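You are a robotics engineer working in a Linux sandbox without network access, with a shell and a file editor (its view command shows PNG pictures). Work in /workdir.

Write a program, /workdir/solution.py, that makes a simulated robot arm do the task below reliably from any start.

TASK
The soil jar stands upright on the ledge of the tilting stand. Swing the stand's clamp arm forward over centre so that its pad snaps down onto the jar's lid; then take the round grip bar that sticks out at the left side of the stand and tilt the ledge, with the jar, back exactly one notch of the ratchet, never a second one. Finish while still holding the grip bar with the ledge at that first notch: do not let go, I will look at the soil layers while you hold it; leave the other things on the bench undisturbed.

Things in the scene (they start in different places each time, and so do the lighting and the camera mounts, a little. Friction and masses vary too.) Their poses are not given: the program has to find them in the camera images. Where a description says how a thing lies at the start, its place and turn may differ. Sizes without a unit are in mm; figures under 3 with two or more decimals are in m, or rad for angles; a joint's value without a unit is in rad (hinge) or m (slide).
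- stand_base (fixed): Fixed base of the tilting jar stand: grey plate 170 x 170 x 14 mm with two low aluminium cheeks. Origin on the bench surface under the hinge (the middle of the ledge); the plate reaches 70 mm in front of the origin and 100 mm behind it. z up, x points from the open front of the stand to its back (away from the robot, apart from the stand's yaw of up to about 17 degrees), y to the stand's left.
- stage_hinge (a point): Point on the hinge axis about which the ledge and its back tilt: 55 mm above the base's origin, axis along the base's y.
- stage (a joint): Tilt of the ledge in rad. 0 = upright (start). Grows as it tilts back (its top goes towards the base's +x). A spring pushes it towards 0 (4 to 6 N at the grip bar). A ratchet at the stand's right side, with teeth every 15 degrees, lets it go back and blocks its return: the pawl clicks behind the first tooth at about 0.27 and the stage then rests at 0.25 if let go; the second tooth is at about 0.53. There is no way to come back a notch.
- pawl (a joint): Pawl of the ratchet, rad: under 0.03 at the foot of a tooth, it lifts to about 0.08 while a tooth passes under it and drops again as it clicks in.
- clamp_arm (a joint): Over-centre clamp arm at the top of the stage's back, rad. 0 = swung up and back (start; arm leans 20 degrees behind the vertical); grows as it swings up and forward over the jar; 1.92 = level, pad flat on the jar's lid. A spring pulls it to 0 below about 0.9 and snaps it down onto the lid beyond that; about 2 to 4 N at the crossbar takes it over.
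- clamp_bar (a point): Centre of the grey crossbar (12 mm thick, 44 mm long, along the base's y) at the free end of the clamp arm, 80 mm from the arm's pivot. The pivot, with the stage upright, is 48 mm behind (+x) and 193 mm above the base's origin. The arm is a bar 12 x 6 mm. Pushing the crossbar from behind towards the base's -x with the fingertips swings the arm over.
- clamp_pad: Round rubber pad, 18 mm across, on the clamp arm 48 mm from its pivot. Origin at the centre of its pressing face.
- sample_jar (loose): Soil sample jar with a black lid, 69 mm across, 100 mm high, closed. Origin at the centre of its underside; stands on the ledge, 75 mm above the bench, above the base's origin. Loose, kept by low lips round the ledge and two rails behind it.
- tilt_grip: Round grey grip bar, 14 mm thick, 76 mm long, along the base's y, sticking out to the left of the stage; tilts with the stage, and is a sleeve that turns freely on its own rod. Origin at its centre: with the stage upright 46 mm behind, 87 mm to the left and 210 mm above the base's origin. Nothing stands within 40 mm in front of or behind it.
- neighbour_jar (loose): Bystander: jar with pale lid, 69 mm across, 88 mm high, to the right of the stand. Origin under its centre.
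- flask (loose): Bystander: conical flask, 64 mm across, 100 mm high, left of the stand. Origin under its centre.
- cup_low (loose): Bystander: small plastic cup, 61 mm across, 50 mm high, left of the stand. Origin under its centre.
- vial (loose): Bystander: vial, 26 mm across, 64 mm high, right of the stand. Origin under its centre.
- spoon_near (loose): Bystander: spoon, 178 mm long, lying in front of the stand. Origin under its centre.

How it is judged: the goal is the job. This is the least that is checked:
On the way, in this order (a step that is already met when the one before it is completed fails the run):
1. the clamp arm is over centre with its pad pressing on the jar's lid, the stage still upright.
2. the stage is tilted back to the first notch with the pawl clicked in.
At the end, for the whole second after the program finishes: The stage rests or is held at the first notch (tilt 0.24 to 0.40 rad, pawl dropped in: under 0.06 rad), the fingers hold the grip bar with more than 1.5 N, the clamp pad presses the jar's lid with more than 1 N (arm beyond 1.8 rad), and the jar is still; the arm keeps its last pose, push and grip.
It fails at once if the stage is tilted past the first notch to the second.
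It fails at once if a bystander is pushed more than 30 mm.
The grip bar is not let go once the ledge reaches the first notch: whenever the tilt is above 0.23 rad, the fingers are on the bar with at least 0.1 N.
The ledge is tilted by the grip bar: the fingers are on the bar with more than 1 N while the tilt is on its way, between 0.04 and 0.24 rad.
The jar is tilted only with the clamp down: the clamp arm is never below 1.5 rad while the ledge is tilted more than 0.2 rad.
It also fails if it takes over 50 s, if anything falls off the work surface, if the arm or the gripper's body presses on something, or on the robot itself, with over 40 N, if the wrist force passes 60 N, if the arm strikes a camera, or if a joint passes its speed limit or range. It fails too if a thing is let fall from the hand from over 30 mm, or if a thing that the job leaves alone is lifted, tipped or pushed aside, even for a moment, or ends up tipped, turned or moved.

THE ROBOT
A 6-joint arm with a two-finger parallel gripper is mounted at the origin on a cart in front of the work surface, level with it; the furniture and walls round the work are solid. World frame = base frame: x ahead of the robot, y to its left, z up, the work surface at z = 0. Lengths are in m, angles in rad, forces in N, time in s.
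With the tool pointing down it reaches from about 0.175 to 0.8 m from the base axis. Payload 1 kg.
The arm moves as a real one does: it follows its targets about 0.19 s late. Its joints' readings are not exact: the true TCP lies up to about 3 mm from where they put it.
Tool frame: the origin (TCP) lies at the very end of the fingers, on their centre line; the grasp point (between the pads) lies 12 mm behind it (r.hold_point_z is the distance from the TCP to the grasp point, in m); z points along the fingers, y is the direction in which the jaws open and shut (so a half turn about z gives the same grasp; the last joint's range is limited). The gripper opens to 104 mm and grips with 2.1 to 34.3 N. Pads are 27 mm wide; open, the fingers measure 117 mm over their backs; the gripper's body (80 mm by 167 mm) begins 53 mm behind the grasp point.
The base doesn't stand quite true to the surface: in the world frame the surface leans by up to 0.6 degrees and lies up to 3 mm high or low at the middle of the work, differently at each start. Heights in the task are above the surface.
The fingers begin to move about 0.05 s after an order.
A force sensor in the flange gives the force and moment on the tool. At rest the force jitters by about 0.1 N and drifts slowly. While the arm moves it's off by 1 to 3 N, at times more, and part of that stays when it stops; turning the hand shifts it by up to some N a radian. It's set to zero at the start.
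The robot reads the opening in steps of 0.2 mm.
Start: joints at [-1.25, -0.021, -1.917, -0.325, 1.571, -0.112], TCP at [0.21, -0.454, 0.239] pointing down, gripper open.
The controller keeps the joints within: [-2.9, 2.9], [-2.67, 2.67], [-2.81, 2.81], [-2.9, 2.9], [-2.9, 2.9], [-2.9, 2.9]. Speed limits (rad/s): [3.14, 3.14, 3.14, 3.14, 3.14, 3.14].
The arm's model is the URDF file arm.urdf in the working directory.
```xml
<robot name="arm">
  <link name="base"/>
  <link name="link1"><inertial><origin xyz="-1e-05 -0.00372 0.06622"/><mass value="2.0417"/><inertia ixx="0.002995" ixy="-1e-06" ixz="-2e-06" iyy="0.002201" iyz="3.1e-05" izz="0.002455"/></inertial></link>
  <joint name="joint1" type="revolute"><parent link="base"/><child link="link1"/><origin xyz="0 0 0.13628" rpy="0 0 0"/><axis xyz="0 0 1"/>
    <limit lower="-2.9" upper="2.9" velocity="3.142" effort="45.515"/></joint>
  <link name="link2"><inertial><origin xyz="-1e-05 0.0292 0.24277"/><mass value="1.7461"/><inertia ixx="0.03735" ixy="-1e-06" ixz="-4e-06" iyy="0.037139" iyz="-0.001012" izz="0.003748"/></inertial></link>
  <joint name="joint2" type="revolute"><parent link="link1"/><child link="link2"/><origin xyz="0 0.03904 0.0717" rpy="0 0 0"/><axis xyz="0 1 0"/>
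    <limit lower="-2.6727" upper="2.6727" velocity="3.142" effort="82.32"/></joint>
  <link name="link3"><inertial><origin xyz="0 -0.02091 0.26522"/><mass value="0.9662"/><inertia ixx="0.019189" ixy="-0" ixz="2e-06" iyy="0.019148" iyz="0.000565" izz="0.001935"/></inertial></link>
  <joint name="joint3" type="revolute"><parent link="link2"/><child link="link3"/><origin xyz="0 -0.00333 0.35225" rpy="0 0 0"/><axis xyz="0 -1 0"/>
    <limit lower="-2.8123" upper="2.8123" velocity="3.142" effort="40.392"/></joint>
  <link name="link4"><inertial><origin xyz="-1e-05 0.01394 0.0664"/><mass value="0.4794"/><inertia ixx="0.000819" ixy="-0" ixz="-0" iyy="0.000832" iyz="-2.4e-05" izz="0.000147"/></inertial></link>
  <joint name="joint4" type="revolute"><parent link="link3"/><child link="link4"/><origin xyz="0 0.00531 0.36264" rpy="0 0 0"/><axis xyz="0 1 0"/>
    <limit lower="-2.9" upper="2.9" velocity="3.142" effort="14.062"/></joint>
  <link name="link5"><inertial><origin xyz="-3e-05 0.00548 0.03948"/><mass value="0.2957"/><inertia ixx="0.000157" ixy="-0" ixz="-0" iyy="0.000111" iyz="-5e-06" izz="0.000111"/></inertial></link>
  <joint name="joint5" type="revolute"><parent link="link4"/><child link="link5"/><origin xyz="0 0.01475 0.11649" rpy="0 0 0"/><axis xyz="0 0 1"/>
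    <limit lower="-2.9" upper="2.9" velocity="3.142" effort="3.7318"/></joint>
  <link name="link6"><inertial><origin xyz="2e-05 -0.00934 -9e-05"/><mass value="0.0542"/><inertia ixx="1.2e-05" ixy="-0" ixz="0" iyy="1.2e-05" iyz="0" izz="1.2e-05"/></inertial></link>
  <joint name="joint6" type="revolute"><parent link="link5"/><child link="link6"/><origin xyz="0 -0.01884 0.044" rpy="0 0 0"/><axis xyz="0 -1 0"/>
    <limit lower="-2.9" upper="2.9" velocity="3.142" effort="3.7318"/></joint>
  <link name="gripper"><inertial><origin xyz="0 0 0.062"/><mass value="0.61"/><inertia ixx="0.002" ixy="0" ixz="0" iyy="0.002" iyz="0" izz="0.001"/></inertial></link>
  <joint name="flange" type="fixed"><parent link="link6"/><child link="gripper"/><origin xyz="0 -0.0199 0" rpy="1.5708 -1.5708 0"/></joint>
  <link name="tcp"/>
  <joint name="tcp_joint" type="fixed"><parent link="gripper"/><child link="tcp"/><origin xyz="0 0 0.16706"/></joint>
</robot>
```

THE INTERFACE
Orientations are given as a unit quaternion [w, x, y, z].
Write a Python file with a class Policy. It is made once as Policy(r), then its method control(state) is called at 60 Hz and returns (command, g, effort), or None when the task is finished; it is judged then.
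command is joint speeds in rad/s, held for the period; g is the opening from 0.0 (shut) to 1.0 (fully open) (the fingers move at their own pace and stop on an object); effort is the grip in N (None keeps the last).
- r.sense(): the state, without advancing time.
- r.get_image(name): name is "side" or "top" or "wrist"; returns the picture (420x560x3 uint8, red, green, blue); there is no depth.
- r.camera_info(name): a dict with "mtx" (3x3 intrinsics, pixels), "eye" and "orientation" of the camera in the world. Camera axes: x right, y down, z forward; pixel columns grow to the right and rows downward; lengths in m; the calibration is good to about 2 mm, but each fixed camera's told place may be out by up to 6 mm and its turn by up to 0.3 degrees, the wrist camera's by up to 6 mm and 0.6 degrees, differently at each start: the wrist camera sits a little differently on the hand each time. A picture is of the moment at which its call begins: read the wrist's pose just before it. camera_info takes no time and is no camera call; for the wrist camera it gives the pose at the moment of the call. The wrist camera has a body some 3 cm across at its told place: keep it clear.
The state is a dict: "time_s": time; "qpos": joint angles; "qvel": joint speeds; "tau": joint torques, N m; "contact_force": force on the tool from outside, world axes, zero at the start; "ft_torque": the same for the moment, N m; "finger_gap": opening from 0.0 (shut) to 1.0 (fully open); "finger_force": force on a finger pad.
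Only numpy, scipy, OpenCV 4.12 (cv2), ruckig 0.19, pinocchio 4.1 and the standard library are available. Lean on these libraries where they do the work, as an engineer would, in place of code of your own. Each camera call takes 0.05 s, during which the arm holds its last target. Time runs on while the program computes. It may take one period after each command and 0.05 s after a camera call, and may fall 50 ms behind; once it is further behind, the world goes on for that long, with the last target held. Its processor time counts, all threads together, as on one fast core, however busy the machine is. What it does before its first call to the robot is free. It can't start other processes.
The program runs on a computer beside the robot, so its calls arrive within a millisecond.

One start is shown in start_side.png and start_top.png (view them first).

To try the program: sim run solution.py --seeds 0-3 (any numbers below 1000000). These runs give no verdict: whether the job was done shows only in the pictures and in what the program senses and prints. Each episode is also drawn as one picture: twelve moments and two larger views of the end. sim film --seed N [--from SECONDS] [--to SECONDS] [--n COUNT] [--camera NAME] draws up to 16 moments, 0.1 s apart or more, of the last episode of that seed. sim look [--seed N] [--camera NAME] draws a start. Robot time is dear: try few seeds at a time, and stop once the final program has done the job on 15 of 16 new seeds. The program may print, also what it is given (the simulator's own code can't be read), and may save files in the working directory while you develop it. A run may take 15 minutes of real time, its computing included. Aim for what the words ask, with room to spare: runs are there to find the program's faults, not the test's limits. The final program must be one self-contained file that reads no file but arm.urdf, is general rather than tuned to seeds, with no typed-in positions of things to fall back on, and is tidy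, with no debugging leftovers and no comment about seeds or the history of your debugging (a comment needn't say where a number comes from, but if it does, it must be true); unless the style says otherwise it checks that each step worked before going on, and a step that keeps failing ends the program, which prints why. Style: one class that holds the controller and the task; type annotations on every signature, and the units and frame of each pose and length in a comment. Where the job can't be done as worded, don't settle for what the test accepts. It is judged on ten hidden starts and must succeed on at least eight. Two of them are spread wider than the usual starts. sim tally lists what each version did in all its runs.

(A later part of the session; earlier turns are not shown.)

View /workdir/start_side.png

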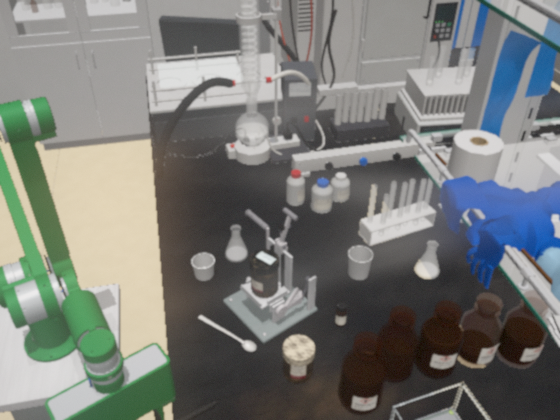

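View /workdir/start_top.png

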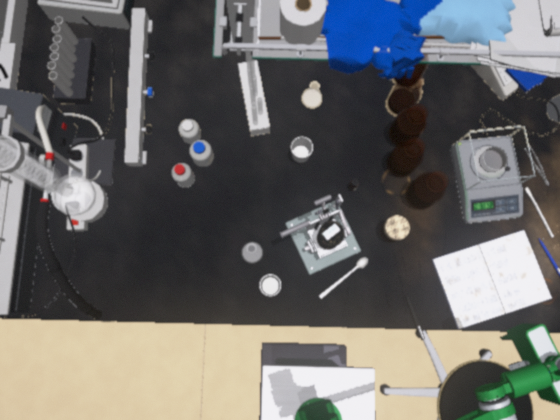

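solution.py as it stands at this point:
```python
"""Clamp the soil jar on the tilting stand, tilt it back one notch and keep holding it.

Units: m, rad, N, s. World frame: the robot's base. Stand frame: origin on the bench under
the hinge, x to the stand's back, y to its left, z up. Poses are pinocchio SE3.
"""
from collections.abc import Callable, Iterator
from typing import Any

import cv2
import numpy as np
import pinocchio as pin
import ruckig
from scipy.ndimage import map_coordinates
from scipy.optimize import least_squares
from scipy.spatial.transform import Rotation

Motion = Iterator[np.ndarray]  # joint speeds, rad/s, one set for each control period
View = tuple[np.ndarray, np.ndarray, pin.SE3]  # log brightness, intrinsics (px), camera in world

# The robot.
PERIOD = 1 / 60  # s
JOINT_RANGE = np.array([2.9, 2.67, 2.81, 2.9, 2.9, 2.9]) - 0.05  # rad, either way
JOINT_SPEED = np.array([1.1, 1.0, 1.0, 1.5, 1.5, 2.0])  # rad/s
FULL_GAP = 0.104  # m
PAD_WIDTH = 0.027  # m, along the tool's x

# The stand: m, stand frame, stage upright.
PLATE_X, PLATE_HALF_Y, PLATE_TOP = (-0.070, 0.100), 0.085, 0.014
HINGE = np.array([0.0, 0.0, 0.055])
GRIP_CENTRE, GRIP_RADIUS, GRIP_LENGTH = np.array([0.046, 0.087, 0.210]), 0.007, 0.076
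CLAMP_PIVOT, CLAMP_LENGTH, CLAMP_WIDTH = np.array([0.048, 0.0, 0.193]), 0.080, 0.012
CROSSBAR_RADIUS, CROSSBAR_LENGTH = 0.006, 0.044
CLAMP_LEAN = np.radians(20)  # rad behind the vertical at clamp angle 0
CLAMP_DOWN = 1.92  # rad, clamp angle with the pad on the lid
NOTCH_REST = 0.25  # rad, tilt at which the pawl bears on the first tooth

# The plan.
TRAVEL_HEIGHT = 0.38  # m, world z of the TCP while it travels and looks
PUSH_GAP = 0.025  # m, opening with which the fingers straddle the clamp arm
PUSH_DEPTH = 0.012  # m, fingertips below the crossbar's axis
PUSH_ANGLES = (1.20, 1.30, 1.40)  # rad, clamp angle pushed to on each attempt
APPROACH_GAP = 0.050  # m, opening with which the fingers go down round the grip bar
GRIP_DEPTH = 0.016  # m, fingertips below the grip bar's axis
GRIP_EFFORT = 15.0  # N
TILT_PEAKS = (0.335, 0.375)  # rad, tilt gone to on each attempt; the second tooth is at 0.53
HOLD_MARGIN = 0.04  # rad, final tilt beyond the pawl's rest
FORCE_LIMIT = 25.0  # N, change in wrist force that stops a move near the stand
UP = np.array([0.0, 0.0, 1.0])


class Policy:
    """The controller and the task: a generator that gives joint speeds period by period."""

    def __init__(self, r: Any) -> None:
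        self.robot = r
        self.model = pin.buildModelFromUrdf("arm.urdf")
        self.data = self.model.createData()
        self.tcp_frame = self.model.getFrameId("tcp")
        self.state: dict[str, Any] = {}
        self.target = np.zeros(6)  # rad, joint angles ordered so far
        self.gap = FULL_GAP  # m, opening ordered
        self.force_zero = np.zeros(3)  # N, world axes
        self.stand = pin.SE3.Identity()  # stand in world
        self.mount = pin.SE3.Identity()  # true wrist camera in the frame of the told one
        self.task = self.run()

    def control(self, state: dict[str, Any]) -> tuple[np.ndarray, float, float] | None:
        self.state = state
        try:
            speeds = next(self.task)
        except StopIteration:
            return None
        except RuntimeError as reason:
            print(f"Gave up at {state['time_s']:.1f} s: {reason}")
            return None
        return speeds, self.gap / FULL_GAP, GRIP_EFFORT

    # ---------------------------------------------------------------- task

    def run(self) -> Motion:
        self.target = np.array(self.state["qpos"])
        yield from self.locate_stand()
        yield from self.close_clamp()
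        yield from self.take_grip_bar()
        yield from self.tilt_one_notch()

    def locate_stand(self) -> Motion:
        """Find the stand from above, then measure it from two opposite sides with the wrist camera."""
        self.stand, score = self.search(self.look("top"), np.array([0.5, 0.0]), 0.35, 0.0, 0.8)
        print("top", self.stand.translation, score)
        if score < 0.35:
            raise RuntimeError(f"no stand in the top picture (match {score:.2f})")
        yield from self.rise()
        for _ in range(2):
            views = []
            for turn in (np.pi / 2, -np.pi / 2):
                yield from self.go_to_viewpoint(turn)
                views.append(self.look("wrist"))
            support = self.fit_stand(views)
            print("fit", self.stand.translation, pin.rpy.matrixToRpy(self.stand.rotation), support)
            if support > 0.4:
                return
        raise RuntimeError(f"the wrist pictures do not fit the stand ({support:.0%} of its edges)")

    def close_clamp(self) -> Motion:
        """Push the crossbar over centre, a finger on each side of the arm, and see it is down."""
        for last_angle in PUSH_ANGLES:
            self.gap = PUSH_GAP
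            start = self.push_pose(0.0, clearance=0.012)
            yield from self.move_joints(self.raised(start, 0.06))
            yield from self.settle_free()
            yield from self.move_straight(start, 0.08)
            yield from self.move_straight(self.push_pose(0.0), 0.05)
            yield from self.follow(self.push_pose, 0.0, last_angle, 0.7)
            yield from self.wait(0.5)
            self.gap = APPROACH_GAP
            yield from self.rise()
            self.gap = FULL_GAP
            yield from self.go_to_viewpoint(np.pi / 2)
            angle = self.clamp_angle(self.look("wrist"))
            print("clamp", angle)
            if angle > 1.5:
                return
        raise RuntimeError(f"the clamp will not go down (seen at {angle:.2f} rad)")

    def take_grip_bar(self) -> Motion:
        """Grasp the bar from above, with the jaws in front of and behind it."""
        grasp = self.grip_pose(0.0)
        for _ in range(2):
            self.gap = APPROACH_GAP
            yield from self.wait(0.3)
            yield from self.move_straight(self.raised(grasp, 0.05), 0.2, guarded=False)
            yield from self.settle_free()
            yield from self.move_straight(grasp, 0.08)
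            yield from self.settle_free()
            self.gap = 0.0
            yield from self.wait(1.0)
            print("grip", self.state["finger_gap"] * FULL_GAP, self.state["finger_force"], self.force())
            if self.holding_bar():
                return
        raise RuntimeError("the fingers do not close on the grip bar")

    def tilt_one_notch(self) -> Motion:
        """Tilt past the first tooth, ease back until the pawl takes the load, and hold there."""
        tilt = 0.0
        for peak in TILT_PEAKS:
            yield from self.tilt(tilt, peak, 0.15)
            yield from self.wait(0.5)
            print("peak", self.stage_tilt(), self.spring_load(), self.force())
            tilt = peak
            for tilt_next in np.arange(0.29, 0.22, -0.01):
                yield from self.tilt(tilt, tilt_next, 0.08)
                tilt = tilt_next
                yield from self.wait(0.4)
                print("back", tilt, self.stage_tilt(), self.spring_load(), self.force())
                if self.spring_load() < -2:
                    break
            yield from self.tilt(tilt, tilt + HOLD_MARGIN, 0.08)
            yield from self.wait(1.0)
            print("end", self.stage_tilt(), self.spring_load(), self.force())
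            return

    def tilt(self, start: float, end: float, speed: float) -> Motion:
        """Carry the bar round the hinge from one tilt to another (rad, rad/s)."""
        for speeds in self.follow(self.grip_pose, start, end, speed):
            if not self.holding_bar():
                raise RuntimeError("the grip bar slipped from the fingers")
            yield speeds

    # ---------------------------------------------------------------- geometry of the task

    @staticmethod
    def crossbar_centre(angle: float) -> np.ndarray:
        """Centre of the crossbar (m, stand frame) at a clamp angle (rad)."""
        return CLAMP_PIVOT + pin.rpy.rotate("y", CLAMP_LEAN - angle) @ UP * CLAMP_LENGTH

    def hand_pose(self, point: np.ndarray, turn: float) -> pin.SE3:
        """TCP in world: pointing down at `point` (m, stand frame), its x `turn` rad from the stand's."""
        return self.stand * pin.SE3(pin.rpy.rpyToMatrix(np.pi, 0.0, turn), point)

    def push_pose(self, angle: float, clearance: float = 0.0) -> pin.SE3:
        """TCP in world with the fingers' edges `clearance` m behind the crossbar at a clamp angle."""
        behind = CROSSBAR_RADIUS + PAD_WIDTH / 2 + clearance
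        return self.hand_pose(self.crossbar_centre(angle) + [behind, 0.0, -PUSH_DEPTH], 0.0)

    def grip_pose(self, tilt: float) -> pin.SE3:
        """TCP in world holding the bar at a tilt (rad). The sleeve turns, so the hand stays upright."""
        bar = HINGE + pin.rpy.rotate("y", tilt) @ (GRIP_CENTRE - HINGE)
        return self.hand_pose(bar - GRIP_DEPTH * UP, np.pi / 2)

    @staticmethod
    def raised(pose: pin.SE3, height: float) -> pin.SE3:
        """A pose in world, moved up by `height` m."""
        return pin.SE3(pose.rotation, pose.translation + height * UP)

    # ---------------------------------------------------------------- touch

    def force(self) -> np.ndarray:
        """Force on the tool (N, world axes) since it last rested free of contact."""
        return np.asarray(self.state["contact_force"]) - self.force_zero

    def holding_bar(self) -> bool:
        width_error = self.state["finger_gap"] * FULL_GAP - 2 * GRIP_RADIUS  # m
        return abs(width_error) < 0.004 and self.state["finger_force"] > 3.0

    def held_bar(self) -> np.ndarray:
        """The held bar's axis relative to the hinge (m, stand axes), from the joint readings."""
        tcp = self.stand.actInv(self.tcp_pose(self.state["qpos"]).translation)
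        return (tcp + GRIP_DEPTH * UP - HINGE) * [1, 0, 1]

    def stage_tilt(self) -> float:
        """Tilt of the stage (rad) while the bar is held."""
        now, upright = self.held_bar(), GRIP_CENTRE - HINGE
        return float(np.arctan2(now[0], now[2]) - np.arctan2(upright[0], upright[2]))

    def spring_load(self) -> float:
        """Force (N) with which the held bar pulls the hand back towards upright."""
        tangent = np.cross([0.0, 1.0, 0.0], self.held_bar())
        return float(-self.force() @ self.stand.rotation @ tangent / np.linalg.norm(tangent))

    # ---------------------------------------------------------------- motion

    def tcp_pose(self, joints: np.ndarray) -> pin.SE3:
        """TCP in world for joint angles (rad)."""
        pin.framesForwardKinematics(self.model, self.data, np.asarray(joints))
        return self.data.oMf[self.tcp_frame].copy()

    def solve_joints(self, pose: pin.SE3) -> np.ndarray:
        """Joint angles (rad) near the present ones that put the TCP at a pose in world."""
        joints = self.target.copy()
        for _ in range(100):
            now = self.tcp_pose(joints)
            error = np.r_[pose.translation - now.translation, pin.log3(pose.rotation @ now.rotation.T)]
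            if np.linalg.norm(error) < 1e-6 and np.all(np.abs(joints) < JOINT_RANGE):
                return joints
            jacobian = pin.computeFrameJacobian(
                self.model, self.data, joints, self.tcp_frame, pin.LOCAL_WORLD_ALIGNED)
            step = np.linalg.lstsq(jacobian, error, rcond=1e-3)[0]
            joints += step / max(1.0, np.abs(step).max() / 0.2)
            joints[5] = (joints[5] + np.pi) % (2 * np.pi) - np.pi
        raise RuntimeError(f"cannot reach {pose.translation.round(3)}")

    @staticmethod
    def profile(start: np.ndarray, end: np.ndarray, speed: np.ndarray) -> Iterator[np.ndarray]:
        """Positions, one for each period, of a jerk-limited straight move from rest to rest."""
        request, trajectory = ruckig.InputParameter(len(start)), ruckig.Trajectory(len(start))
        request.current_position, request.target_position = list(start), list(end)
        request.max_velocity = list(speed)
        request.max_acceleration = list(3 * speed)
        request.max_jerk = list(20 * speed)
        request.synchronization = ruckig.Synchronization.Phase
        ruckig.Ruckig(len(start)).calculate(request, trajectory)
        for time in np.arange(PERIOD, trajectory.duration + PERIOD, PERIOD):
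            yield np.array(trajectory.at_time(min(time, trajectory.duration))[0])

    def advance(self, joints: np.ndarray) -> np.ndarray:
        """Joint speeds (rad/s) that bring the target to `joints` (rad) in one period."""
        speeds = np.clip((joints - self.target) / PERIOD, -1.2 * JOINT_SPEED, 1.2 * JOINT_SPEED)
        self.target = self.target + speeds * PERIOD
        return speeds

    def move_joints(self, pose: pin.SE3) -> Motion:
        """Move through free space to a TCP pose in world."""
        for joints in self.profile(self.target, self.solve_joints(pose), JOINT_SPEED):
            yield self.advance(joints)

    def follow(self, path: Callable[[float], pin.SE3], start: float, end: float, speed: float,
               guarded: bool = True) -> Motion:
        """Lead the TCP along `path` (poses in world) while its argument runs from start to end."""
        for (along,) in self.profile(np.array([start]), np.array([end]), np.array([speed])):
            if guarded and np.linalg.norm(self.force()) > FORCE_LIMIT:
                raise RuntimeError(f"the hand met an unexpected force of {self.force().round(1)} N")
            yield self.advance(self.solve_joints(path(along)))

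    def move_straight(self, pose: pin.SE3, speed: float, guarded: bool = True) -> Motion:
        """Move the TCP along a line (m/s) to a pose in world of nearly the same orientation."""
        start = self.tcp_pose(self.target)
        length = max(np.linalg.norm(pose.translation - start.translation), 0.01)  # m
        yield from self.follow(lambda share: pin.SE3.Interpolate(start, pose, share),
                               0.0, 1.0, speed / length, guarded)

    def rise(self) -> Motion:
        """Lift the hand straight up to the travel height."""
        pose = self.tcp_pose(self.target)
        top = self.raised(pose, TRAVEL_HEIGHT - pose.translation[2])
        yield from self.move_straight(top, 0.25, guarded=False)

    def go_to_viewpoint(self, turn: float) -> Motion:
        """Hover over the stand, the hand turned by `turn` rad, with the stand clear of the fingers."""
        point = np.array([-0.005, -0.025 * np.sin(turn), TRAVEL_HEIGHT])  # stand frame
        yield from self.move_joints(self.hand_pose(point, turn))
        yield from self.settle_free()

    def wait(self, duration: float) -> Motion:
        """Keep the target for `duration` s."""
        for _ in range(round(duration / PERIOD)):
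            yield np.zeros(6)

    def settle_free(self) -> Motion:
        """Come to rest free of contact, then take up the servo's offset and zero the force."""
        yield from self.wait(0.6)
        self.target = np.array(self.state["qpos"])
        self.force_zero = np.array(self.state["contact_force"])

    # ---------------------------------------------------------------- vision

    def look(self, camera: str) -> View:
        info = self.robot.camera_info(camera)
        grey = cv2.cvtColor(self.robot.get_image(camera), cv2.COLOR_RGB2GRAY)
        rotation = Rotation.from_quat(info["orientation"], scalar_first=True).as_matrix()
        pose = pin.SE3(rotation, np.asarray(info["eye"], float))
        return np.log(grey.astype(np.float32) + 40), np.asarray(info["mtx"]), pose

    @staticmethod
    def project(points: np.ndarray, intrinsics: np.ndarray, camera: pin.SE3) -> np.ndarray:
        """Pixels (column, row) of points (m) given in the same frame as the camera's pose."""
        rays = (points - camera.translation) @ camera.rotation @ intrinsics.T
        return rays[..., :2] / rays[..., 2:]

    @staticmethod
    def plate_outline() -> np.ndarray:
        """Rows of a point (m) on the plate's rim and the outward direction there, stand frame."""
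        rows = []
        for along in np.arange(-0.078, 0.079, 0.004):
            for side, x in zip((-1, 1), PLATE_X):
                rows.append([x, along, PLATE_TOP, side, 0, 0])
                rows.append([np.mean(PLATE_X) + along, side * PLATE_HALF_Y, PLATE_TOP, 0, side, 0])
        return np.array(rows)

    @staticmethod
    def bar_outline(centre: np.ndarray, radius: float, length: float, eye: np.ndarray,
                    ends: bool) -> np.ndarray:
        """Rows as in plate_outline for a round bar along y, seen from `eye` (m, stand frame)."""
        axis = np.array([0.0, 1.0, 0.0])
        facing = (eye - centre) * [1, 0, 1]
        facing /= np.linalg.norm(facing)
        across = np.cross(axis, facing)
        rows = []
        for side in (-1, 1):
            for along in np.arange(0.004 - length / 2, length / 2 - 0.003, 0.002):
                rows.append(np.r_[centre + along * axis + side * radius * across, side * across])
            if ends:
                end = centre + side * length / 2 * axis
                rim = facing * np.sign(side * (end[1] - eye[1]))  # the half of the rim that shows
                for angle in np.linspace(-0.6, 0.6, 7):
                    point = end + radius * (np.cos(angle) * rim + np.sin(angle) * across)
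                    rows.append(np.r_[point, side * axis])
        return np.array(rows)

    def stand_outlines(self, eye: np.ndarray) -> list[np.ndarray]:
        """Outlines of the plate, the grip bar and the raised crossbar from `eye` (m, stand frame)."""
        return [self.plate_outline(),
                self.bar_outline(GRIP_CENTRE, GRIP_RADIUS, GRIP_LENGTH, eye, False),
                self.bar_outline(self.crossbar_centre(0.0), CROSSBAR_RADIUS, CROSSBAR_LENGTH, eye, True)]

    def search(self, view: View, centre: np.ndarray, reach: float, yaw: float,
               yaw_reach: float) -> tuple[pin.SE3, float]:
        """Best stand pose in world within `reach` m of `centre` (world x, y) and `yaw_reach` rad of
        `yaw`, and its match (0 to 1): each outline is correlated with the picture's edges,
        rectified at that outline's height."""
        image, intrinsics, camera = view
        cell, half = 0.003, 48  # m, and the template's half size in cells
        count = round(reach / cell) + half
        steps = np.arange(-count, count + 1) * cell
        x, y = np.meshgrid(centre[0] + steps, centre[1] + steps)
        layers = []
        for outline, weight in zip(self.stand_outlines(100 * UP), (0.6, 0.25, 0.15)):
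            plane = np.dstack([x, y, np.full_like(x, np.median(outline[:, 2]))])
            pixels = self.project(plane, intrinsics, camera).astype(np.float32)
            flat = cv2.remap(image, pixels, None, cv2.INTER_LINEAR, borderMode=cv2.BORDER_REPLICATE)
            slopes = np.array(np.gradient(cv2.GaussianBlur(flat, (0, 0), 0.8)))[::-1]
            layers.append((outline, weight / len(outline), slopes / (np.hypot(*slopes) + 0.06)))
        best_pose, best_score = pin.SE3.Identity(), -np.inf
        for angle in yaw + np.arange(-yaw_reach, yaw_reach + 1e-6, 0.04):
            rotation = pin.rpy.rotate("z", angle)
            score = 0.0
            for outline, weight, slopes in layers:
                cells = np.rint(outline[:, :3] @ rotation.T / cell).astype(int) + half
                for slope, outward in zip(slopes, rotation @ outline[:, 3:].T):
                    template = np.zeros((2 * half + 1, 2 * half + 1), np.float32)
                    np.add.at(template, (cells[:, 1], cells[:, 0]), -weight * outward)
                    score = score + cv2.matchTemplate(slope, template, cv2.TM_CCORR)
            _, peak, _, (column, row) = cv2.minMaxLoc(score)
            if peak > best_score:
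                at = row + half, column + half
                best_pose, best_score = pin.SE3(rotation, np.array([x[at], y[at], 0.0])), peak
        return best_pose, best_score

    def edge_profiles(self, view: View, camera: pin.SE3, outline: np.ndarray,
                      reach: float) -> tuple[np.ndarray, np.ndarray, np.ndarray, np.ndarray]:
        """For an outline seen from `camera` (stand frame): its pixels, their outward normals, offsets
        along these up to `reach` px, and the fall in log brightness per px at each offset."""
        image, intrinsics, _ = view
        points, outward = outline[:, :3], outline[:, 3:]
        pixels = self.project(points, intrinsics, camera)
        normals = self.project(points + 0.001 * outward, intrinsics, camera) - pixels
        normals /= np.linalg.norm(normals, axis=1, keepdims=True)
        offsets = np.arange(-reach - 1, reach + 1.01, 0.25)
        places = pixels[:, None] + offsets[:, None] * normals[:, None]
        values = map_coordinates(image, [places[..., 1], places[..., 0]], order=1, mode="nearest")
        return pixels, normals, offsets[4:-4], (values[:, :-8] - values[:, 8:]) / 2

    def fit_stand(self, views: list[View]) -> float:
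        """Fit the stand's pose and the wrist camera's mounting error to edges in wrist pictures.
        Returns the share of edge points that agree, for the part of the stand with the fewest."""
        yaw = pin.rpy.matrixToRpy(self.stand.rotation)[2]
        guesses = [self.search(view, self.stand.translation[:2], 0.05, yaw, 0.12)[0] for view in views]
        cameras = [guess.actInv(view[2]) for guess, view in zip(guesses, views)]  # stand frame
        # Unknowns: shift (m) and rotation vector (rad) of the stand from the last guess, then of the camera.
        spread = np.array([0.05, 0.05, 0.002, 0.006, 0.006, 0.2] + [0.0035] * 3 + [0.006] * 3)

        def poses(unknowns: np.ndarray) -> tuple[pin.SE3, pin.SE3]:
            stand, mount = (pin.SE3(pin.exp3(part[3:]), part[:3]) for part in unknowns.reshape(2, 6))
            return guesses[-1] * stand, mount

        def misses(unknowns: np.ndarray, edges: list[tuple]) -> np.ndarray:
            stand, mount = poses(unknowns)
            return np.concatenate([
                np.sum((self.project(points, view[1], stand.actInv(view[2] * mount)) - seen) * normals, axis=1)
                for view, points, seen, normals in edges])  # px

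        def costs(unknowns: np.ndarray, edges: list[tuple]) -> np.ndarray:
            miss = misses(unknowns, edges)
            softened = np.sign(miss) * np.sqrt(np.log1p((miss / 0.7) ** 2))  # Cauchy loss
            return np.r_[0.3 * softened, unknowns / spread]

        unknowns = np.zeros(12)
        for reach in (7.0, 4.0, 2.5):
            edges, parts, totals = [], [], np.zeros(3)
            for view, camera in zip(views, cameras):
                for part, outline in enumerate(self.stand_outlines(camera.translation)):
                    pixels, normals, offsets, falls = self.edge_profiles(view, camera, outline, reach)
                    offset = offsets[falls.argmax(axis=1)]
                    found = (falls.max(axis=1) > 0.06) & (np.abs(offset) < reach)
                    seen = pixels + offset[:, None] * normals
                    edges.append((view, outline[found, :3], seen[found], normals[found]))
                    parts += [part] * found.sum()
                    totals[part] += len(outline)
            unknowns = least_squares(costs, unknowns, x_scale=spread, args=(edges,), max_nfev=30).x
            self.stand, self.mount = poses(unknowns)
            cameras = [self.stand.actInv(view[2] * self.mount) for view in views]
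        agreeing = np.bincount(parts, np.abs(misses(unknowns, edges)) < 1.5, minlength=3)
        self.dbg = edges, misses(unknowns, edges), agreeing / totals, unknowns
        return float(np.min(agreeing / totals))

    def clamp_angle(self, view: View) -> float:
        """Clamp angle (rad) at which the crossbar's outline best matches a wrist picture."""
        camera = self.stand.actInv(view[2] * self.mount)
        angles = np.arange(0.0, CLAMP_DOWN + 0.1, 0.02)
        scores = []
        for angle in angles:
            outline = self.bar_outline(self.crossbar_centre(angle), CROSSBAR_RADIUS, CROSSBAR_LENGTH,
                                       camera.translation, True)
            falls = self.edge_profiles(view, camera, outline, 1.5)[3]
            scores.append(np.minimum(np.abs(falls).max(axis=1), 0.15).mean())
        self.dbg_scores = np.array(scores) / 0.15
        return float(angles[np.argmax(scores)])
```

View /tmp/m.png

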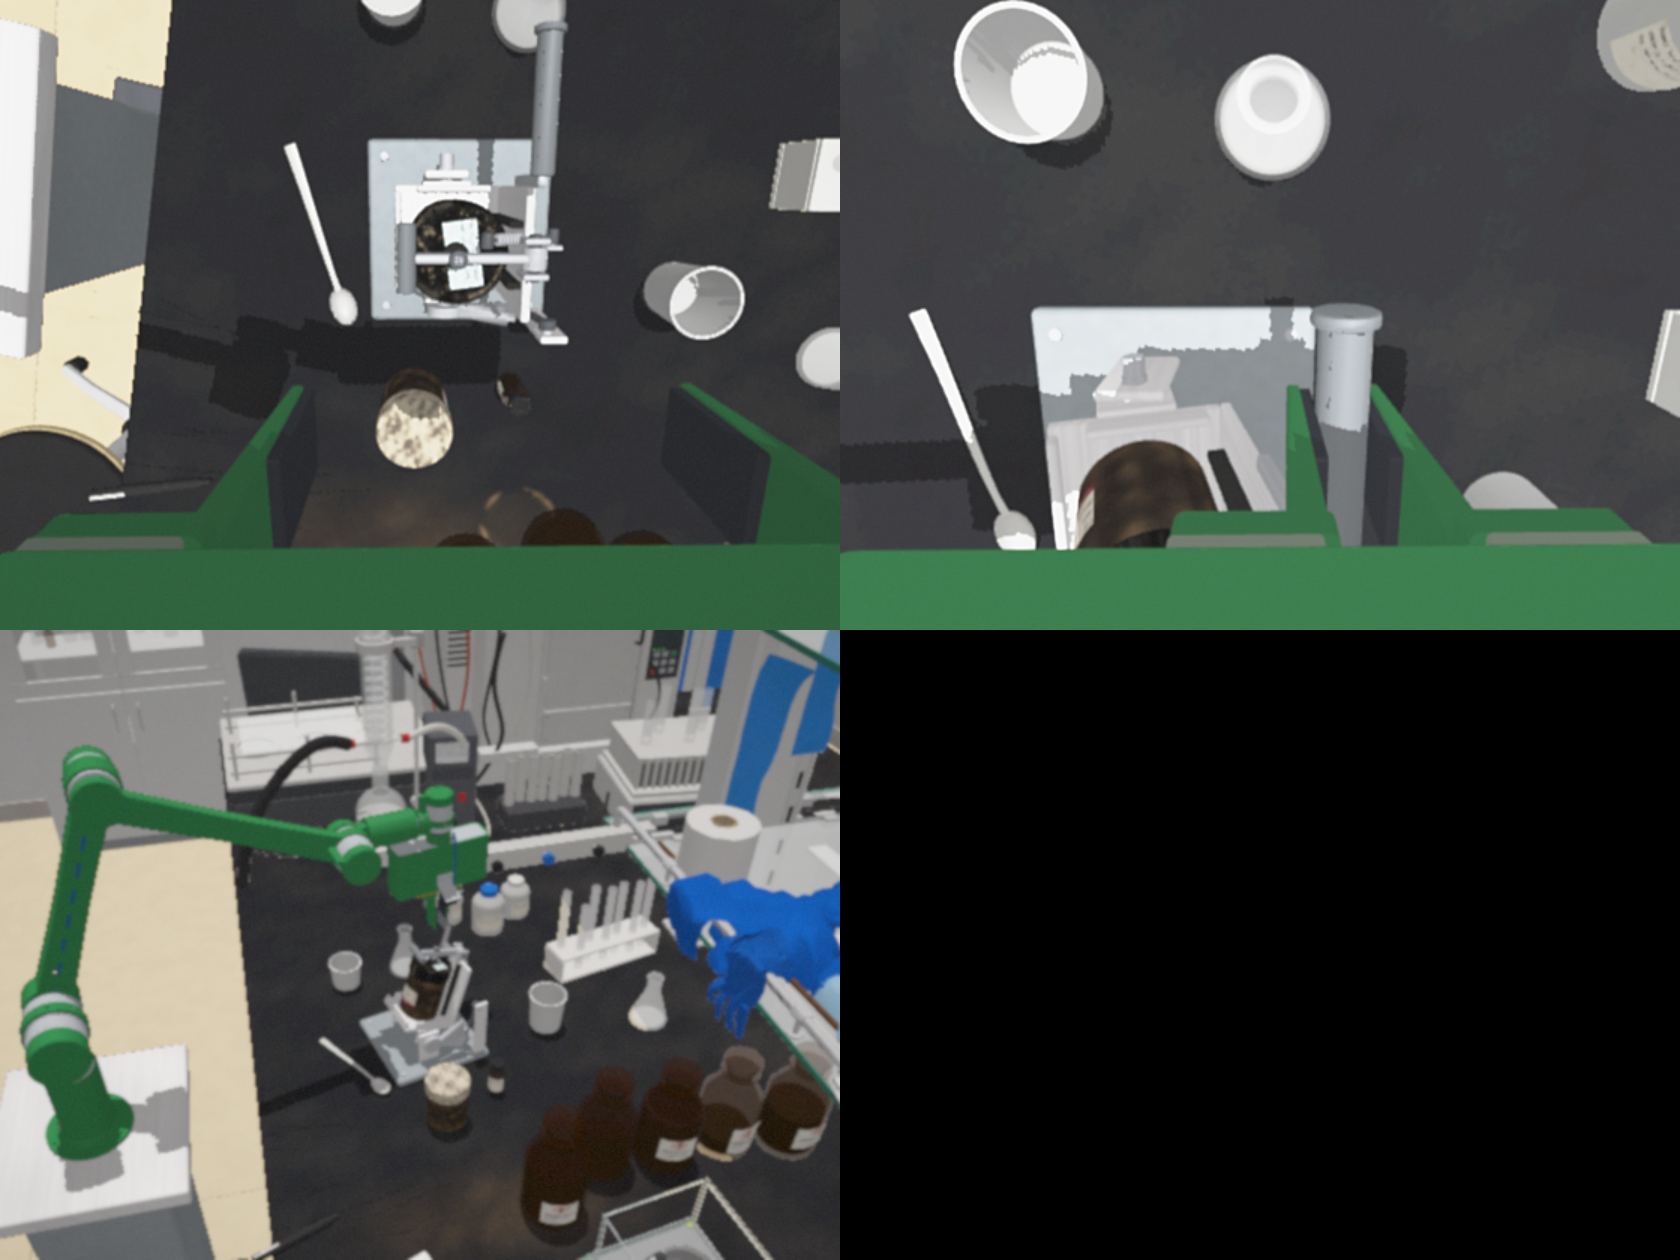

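```bash
cd /workdir; python3 - <<'E'
import sys,pickle,numpy as np,cv2,pinocchio as pin
import solution as S
np.set_printoptions(precision=2,suppress=True,linewidth=200)
class R:
    def camera_info(s,n):return s.shot[1]
    def get_image(s,n):return s.shot[2]
d=pickle.load(open('data/r0.541_0.067.pkl','rb'));r=R();p=S.Policy(r);p.stand=pin.SE3(d['stand']);p.mount=pin.SE3(d['mount'])
def view(sh): r.shot=sh;return p.look(sh[0])
for i in (1,3): print(p.clamp_angle(view(d['shots'][i])),p.dbg_scores[::2])
d=pickle.load(open('data/p0.pkl','rb'))
out=[]
for n in('top','side'):
    v=view((n,d[n][0],d[n][1]));im=cv2.resize(d[n][1],None,fx=1.6,fy=1.6)
    for x,z,c in((.80,.3,(255,0,0)),(.85,.3,(255,255,0)),(.9,.3,(0,255,0)),(.85,.4,(255,0,255)),(.9,.4,(0,255,255))):
        for y in np.arange(-.3,.31,.05): cv2.circle(im,tuple((p.project(np.array([x,y,z]),v[1],v[2])*1.6).astype(int).tolist()),2,c,-1)
    out.append(im)
cv2.imwrite('/tmp/m.png',np.hstack(out)[...,::-1])
E
```

View /tmp/m.png

```text
0.0 [0.99 0.48 0.27 0.24 0.4  0.42 0.21 0.25 0.24 0.49 0.74 0.47 0.51 0.81 0.72 0.43 0.71 0.74 0.57 0.68 0.78 0.56 0.54 0.53 0.53 0.5  0.58 0.53 0.44 0.43 0.56 0.71 0.74 0.64 0.63 0.67 0.64 0.67 0.69
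 0.61 0.62 0.58 0.53 0.51 0.49 0.49 0.49 0.51 0.54 0.54 0.56]
1.8800000000000001 [0.14 0.1  0.08 0.09 0.08 0.07 0.07 0.07 0.12 0.18 0.35 0.51 0.33 0.41 0.85 0.62 0.48 0.57 0.74 0.56 0.64 0.66 0.62 0.67 0.58 0.55 0.58 0.64 0.51 0.5  0.44 0.57 0.68 0.7  0.69 0.66 0.59 0.45 0.41
 0.44 0.48 0.5  0.57 0.69 0.78 0.83 0.89 0.91 0.89 0.87 0.86]
```

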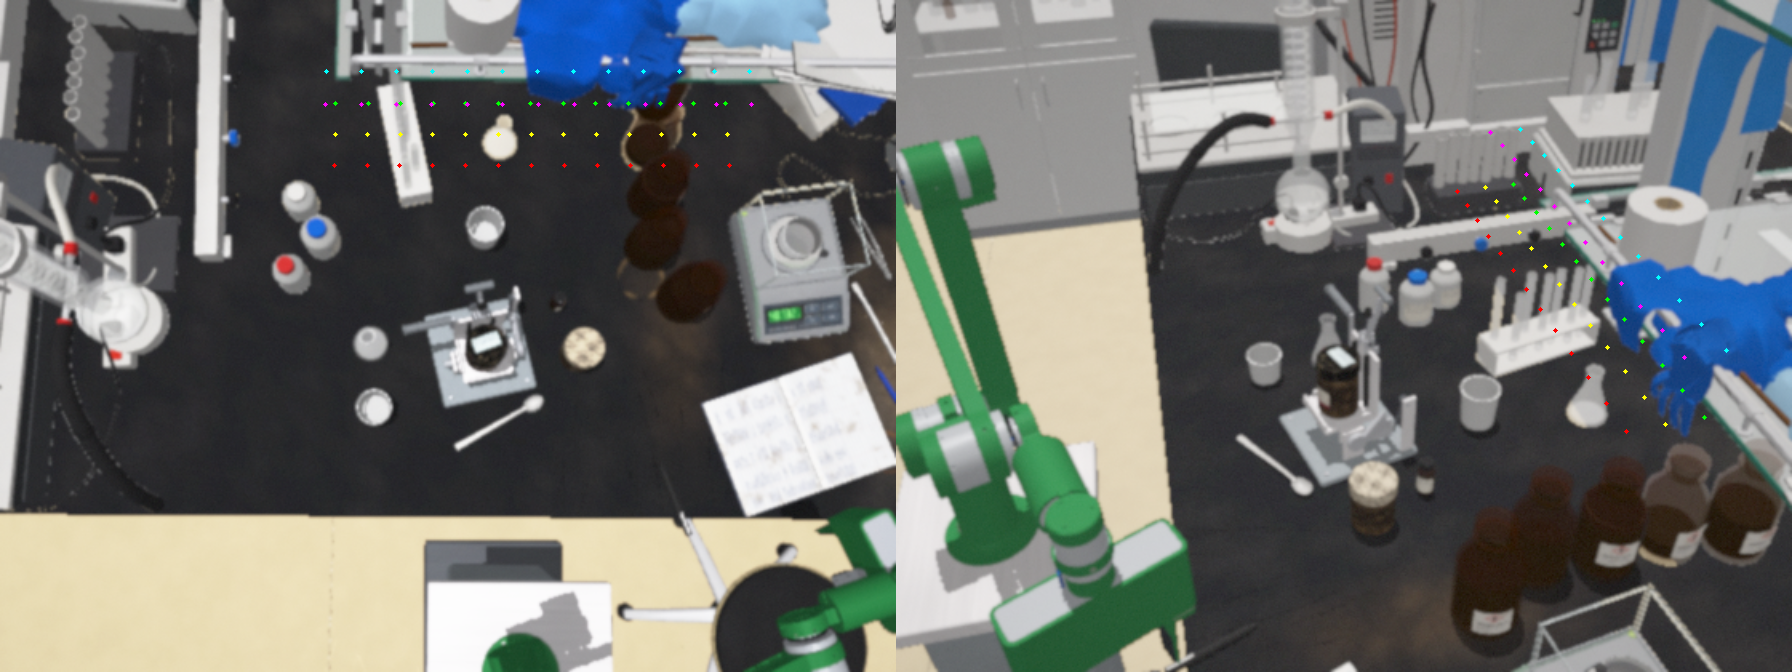

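```bash
cd /workdir; python3 - <<'E'
import re
s=open('solution.py').read()
a=s.index("    def run(self)");b=s.index("    def tilt(self")
s=s[:a]+'''    def run(self) -> Motion:
        self.target = np.array(self.state["qpos"])
        yield from self.locate_stand()
        yield from self.close_clamp()
        yield from self.take_grip_bar()
        yield from self.tilt_one_notch()

    def locate_stand(self) -> Motion:
        """Find the stand from above, then measure it from two opposite sides with the wrist camera."""
        self.stand, match = self.search(self.look("top"), SEARCH_CENTRE, SEARCH_REACH, 0.0, SEARCH_YAW)
        if match < 0.3:
            raise RuntimeError(f"no stand in the top picture (match {match:.2f})")
        yield from self.rise()
        for _ in range(2):
            views = []
            for turn in (np.pi / 2, -np.pi / 2):
                yield from self.go_to_viewpoint(turn)
                views.append(self.look("wrist"))
            support = self.fit_stand(views)
            if support > 0.3:
                self.bare_lid = self.lid_rim_brightness(views[0])
                print(f"Stand at {self.stand.translation.round(3)} m, yaw {self.stand_yaw():.2f} rad "
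                      f"(match {match:.2f}, edges {support:.0%})")
                return
        raise RuntimeError(f"the wrist pictures do not fit the stand ({support:.0%} of its edges)")

    def close_clamp(self) -> Motion:
        """Push the crossbar over centre, a finger on each side of the arm, and see that it is down."""
        start = self.push_pose(0.0, clearance=0.012)
        for last_angle in PUSH_ANGLES:
            self.gap = PUSH_GAP
            yield from self.move_joints(self.raised(start, 0.045))
            yield from self.settle_free()
            yield from self.move_straight(start, 0.08)
            yield from self.move_straight(self.push_pose(0.0), 0.05)
            yield from self.follow(self.push_pose, 0.0, last_angle, 0.7)
            yield from self.wait(0.5)
            yield from self.rise()
            self.gap = APPROACH_GAP
            yield from self.go_to_viewpoint(np.pi / 2)
            brightening = self.lid_rim_brightness(self.look("wrist")) - self.bare_lid
            if brightening > 0.18:
                print(f"Clamp down (the crossbar brightens the lid's rim by {brightening:.2f})")
                return
        raise RuntimeError("the clamp's crossbar does not come down over the lid")

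    def take_grip_bar(self) -> Motion:
        """Grasp the bar from above, with the jaws in front of and behind it."""
        grasp = self.grip_pose(0.0)
        for _ in range(2):
            yield from self.move_straight(self.raised(grasp, 0.05), 0.2)
            yield from self.wait(0.2)
            yield from self.move_straight(grasp, 0.08)
            yield from self.settle_free()
            self.gap = 0.0
            yield from self.wait(0.7)
            if self.holding_bar():
                return
            self.gap = APPROACH_GAP
            yield from self.wait(0.5)
        raise RuntimeError("the fingers do not close on the grip bar")

    def tilt_one_notch(self) -> Motion:
        """Tilt past the first tooth, feel that the pawl has caught, and hold just clear of it."""
        for peak in TILT_PEAKS:
            yield from self.tilt_to(peak, 0.15)
            yield from self.wait(0.4)
            yield from self.tilt_to(NOTCH_REST + HOLD_MARGIN, 0.1)
            yield from self.wait(0.4)
            rest = yield from self.feel_for_pawl()
            if rest is not None:
                yield from self.tilt_to(rest + HOLD_MARGIN, 0.08)
                yield from self.wait(1.2)
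                if not self.holding_bar():
                    raise RuntimeError("the grip bar slipped from the fingers")
                print(f"Pawl caught at {rest:.3f} rad; holding the bar at {self.stage_tilt():.3f} rad "
                      f"with {self.state['finger_force']:.0f} N")
                return
        raise RuntimeError("the pawl does not catch; the bar is still held")

    def feel_for_pawl(self) -> Generator[np.ndarray, None, float | None]:
        """Ease the stage forward. Returns the tilt (rad) at which the pawl takes the spring's load
        off the hand, or None if it never does."""
        loads = []  # N
        for speeds in self.tilt_to(NOTCH_REST - 0.04, 0.025):
            loads.append(self.spring_load())
            if len(loads) > 15 and np.median(loads[:15]) - np.mean(loads[-4:]) > PAWL_RELIEF:
                return self.stage_tilt()
            yield speeds
        return None

'''+s[b:]
a=s.index("    def tilt(self");b=s.index("    # ---------------------------------------------------------------- geometry")
s=s[:a]+'''    def tilt_to(self, tilt: float, speed: float) -> Motion:
        """Carry the held bar round the hinge to a tilt (rad) at `speed` rad/s."""
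        for speeds in self.follow(self.grip_pose, self.tilt_at(self.target), tilt, speed):
            if not self.holding_bar():
                raise RuntimeError("the grip bar slipped from the fingers")
            yield speeds

'''+s[b:]
a=s.index("    def held_bar(self");b=s.index("    # ---------------------------------------------------------------- motion")
s=s[:a]+'''    def held_bar(self, joints: np.ndarray) -> np.ndarray:
        """The held bar's axis relative to the hinge (m, stand axes) for joint angles (rad)."""
        tcp = self.stand.actInv(self.tcp_pose(joints).translation)
        return (tcp + GRIP_DEPTH * UP - HINGE) * [1, 0, 1]

    def tilt_at(self, joints: np.ndarray) -> float:
        """Tilt of the stage (rad) when the bar is held with these joint angles (rad)."""
        bar, upright = self.held_bar(joints), GRIP_CENTRE - HINGE
        return float(np.arctan2(bar[0], bar[2]) - np.arctan2(upright[0], upright[2]))

    def spring_load(self) -> float:
        """Force (N) with which the held bar pulls the hand back towards upright."""
        tangent = np.cross([0.0, 1.0, 0.0], self.held_bar(self.state["qpos"]))
        return float(-self.force() @ self.stand.rotation @ tangent / np.linalg.norm(tangent))

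'''+s[b:]
s=s.replace("self.stage_tilt()","self.tilt_at(self.state[\"qpos\"])")
s=s.replace('''                print(f"Pawl caught at {rest:.3f} rad; holding the bar at {self.tilt_at(self.state["qpos"]):.3f} rad "
                      f"with {self.state['finger_force']:.0f} N")''','''                tilt, grip = self.tilt_at(self.state["qpos"]), self.state["finger_force"]
                print(f"Pawl caught at {rest:.3f} rad; holding at {tilt:.3f} rad with {grip:.0f} N")''')
a=s.index("    def clamp_angle(")
s=s[:a]+'''    def lid_rim_brightness(self, view: View) -> float:
        """Log brightness, in a wrist picture, where the lowered crossbar hides the black lid."""
        image, intrinsics, camera = view
        patch = [[x, y, 0.004] for x in (0.001, 0.002, 0.003, 0.004) for y in np.linspace(-0.012, 0.012, 13)]
        points = self.crossbar_centre(CLAMP_DOWN) + patch  # m, stand frame
        pixels = self.project(points, intrinsics, self.stand.actInv(camera * self.mount))
        return float(np.median(map_coordinates(image, pixels.T[::-1], order=1, mode="nearest")))
'''
s=s.replace("        self.dbg = edges, misses(unknowns, edges), agreeing / totals, unknowns\n","")
s=s.replace("        yaw = pin.rpy.matrixToRpy(self.stand.rotation)[2]\n        guesses = [self.search(view, self.stand.translation[:2], 0.05, yaw, 0.12)[0] for view in views]",
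"        centre, yaw = self.stand.translation[:2], self.stand_yaw()\n        guesses = [self.search(view, centre, 0.05, yaw, 0.12)[0] for view in views]")
s=s.replace('''    def hand_pose(self''','''    def stand_yaw(self) -> float:
        """Turn of the stand about the world's z (rad)."""
        return float(pin.rpy.matrixToRpy(self.stand.rotation)[2])

    def hand_pose(self''')
s=s.replace("import Callable, Iterator","import Callable, Generator, Iterator")
s=s.replace("CLAMP_PIVOT, CLAMP_LENGTH, CLAMP_WIDTH = np.array([0.048, 0.0, 0.193]), 0.080, 0.012","CLAMP_PIVOT, CLAMP_LENGTH = np.array([0.048, 0.0, 0.193]), 0.080")
s=s.replace("(1.20, 1.30, 1.40)","(1.25, 1.45)")
s=s.replace("TRAVEL_HEIGHT = 0.38","SEARCH_CENTRE, SEARCH_REACH = np.array([0.5, 0.0]), 0.35  # m, world: the bench ahead, within reach\nSEARCH_YAW = 0.8  # rad, either way\nTRAVEL_HEIGHT = 0.38")
s=s.replace("FORCE_LIMIT =","PAWL_RELIEF = 3.0  # N, fall in the load on the hand that shows the pawl is bearing\nFORCE_LIMIT =")
s=s.replace("        self.task = self.run()","        self.bare_lid = 0.0  # log brightness of the lid's front rim with the clamp up\n        self.task = self.run()")
s=s.replace("(0.335, 0.375)","(0.34, 0.38)")
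open('solution.py','w').write(s)
E
cat solution.py dev/wrap.txt > dev/rec.py; sim run dev/rec.py --seeds 1-4
```

```text
seed 1: ran (30.32 s, 0.28 s of it while the program computed)
  peaks (forces smoothed over 0.04 s; joint_speed as a share of its limit): {'wrist_N': 6.08, 'joint_speed': 0.64}
  printed:
    Stand at [ 0.52   0.038 -0.001] m, yaw 0.20 rad (match 0.64, edges 83%)
    Clamp down (the crossbar brightens the lid's rim by 0.34)
    Pawl caught at 0.248 rad; holding at 0.281 rad with 15 N
seed 2: ran (30.31 s, 0.28 s of it while the program computed)
  peaks (forces smoothed over 0.04 s; joint_speed as a share of its limit): {'wrist_N': 6.01, 'joint_speed': 0.64}
  printed:
    Stand at [ 0.573  0.022 -0.001] m, yaw -0.26 rad (match 0.72, edges 69%)
    Clamp down (the crossbar brightens the lid's rim by 0.66)
    Pawl caught at 0.248 rad; holding at 0.280 rad with 15 N
seed 3: ran (30.37 s, 0.31 s of it while the program computed)
  peaks (forces smoothed over 0.04 s; joint_speed as a share of its limit): {'wrist_N': 5.87, 'joint_speed': 0.64}
  printed:
    Stand at [ 0.514  0.053 -0.001] m, yaw 0.15 rad (match 0.65, edges 74%)
    Clamp down (the crossbar brightens the lid's rim by 0.53)
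    Pawl caught at 0.247 rad; holding at 0.282 rad with 15 N
seed 4: ran (30.35 s, 0.32 s of it while the program computed)
  peaks (forces smoothed over 0.04 s; joint_speed as a share of its limit): {'wrist_N': 5.83, 'joint_speed': 0.64}
  printed:
    Stand at [ 0.577  0.065 -0.001] m, yaw 0.16 rad (match 0.69, edges 79%)
    Clamp down (the crossbar brightens the lid's rim by 0.58)
    Pawl caught at 0.249 rad; holding at 0.281 rad with 15 N
seed 1 drawn, picture: /workdir/pics/film_9_1.png
seed 2 drawn, picture: /workdir/pics/film_9_2.png
seed 3 drawn, picture: /workdir/pics/film_9_3.png
seed 4 drawn, picture: /workdir/pics/film_9_4.png
4 run
```

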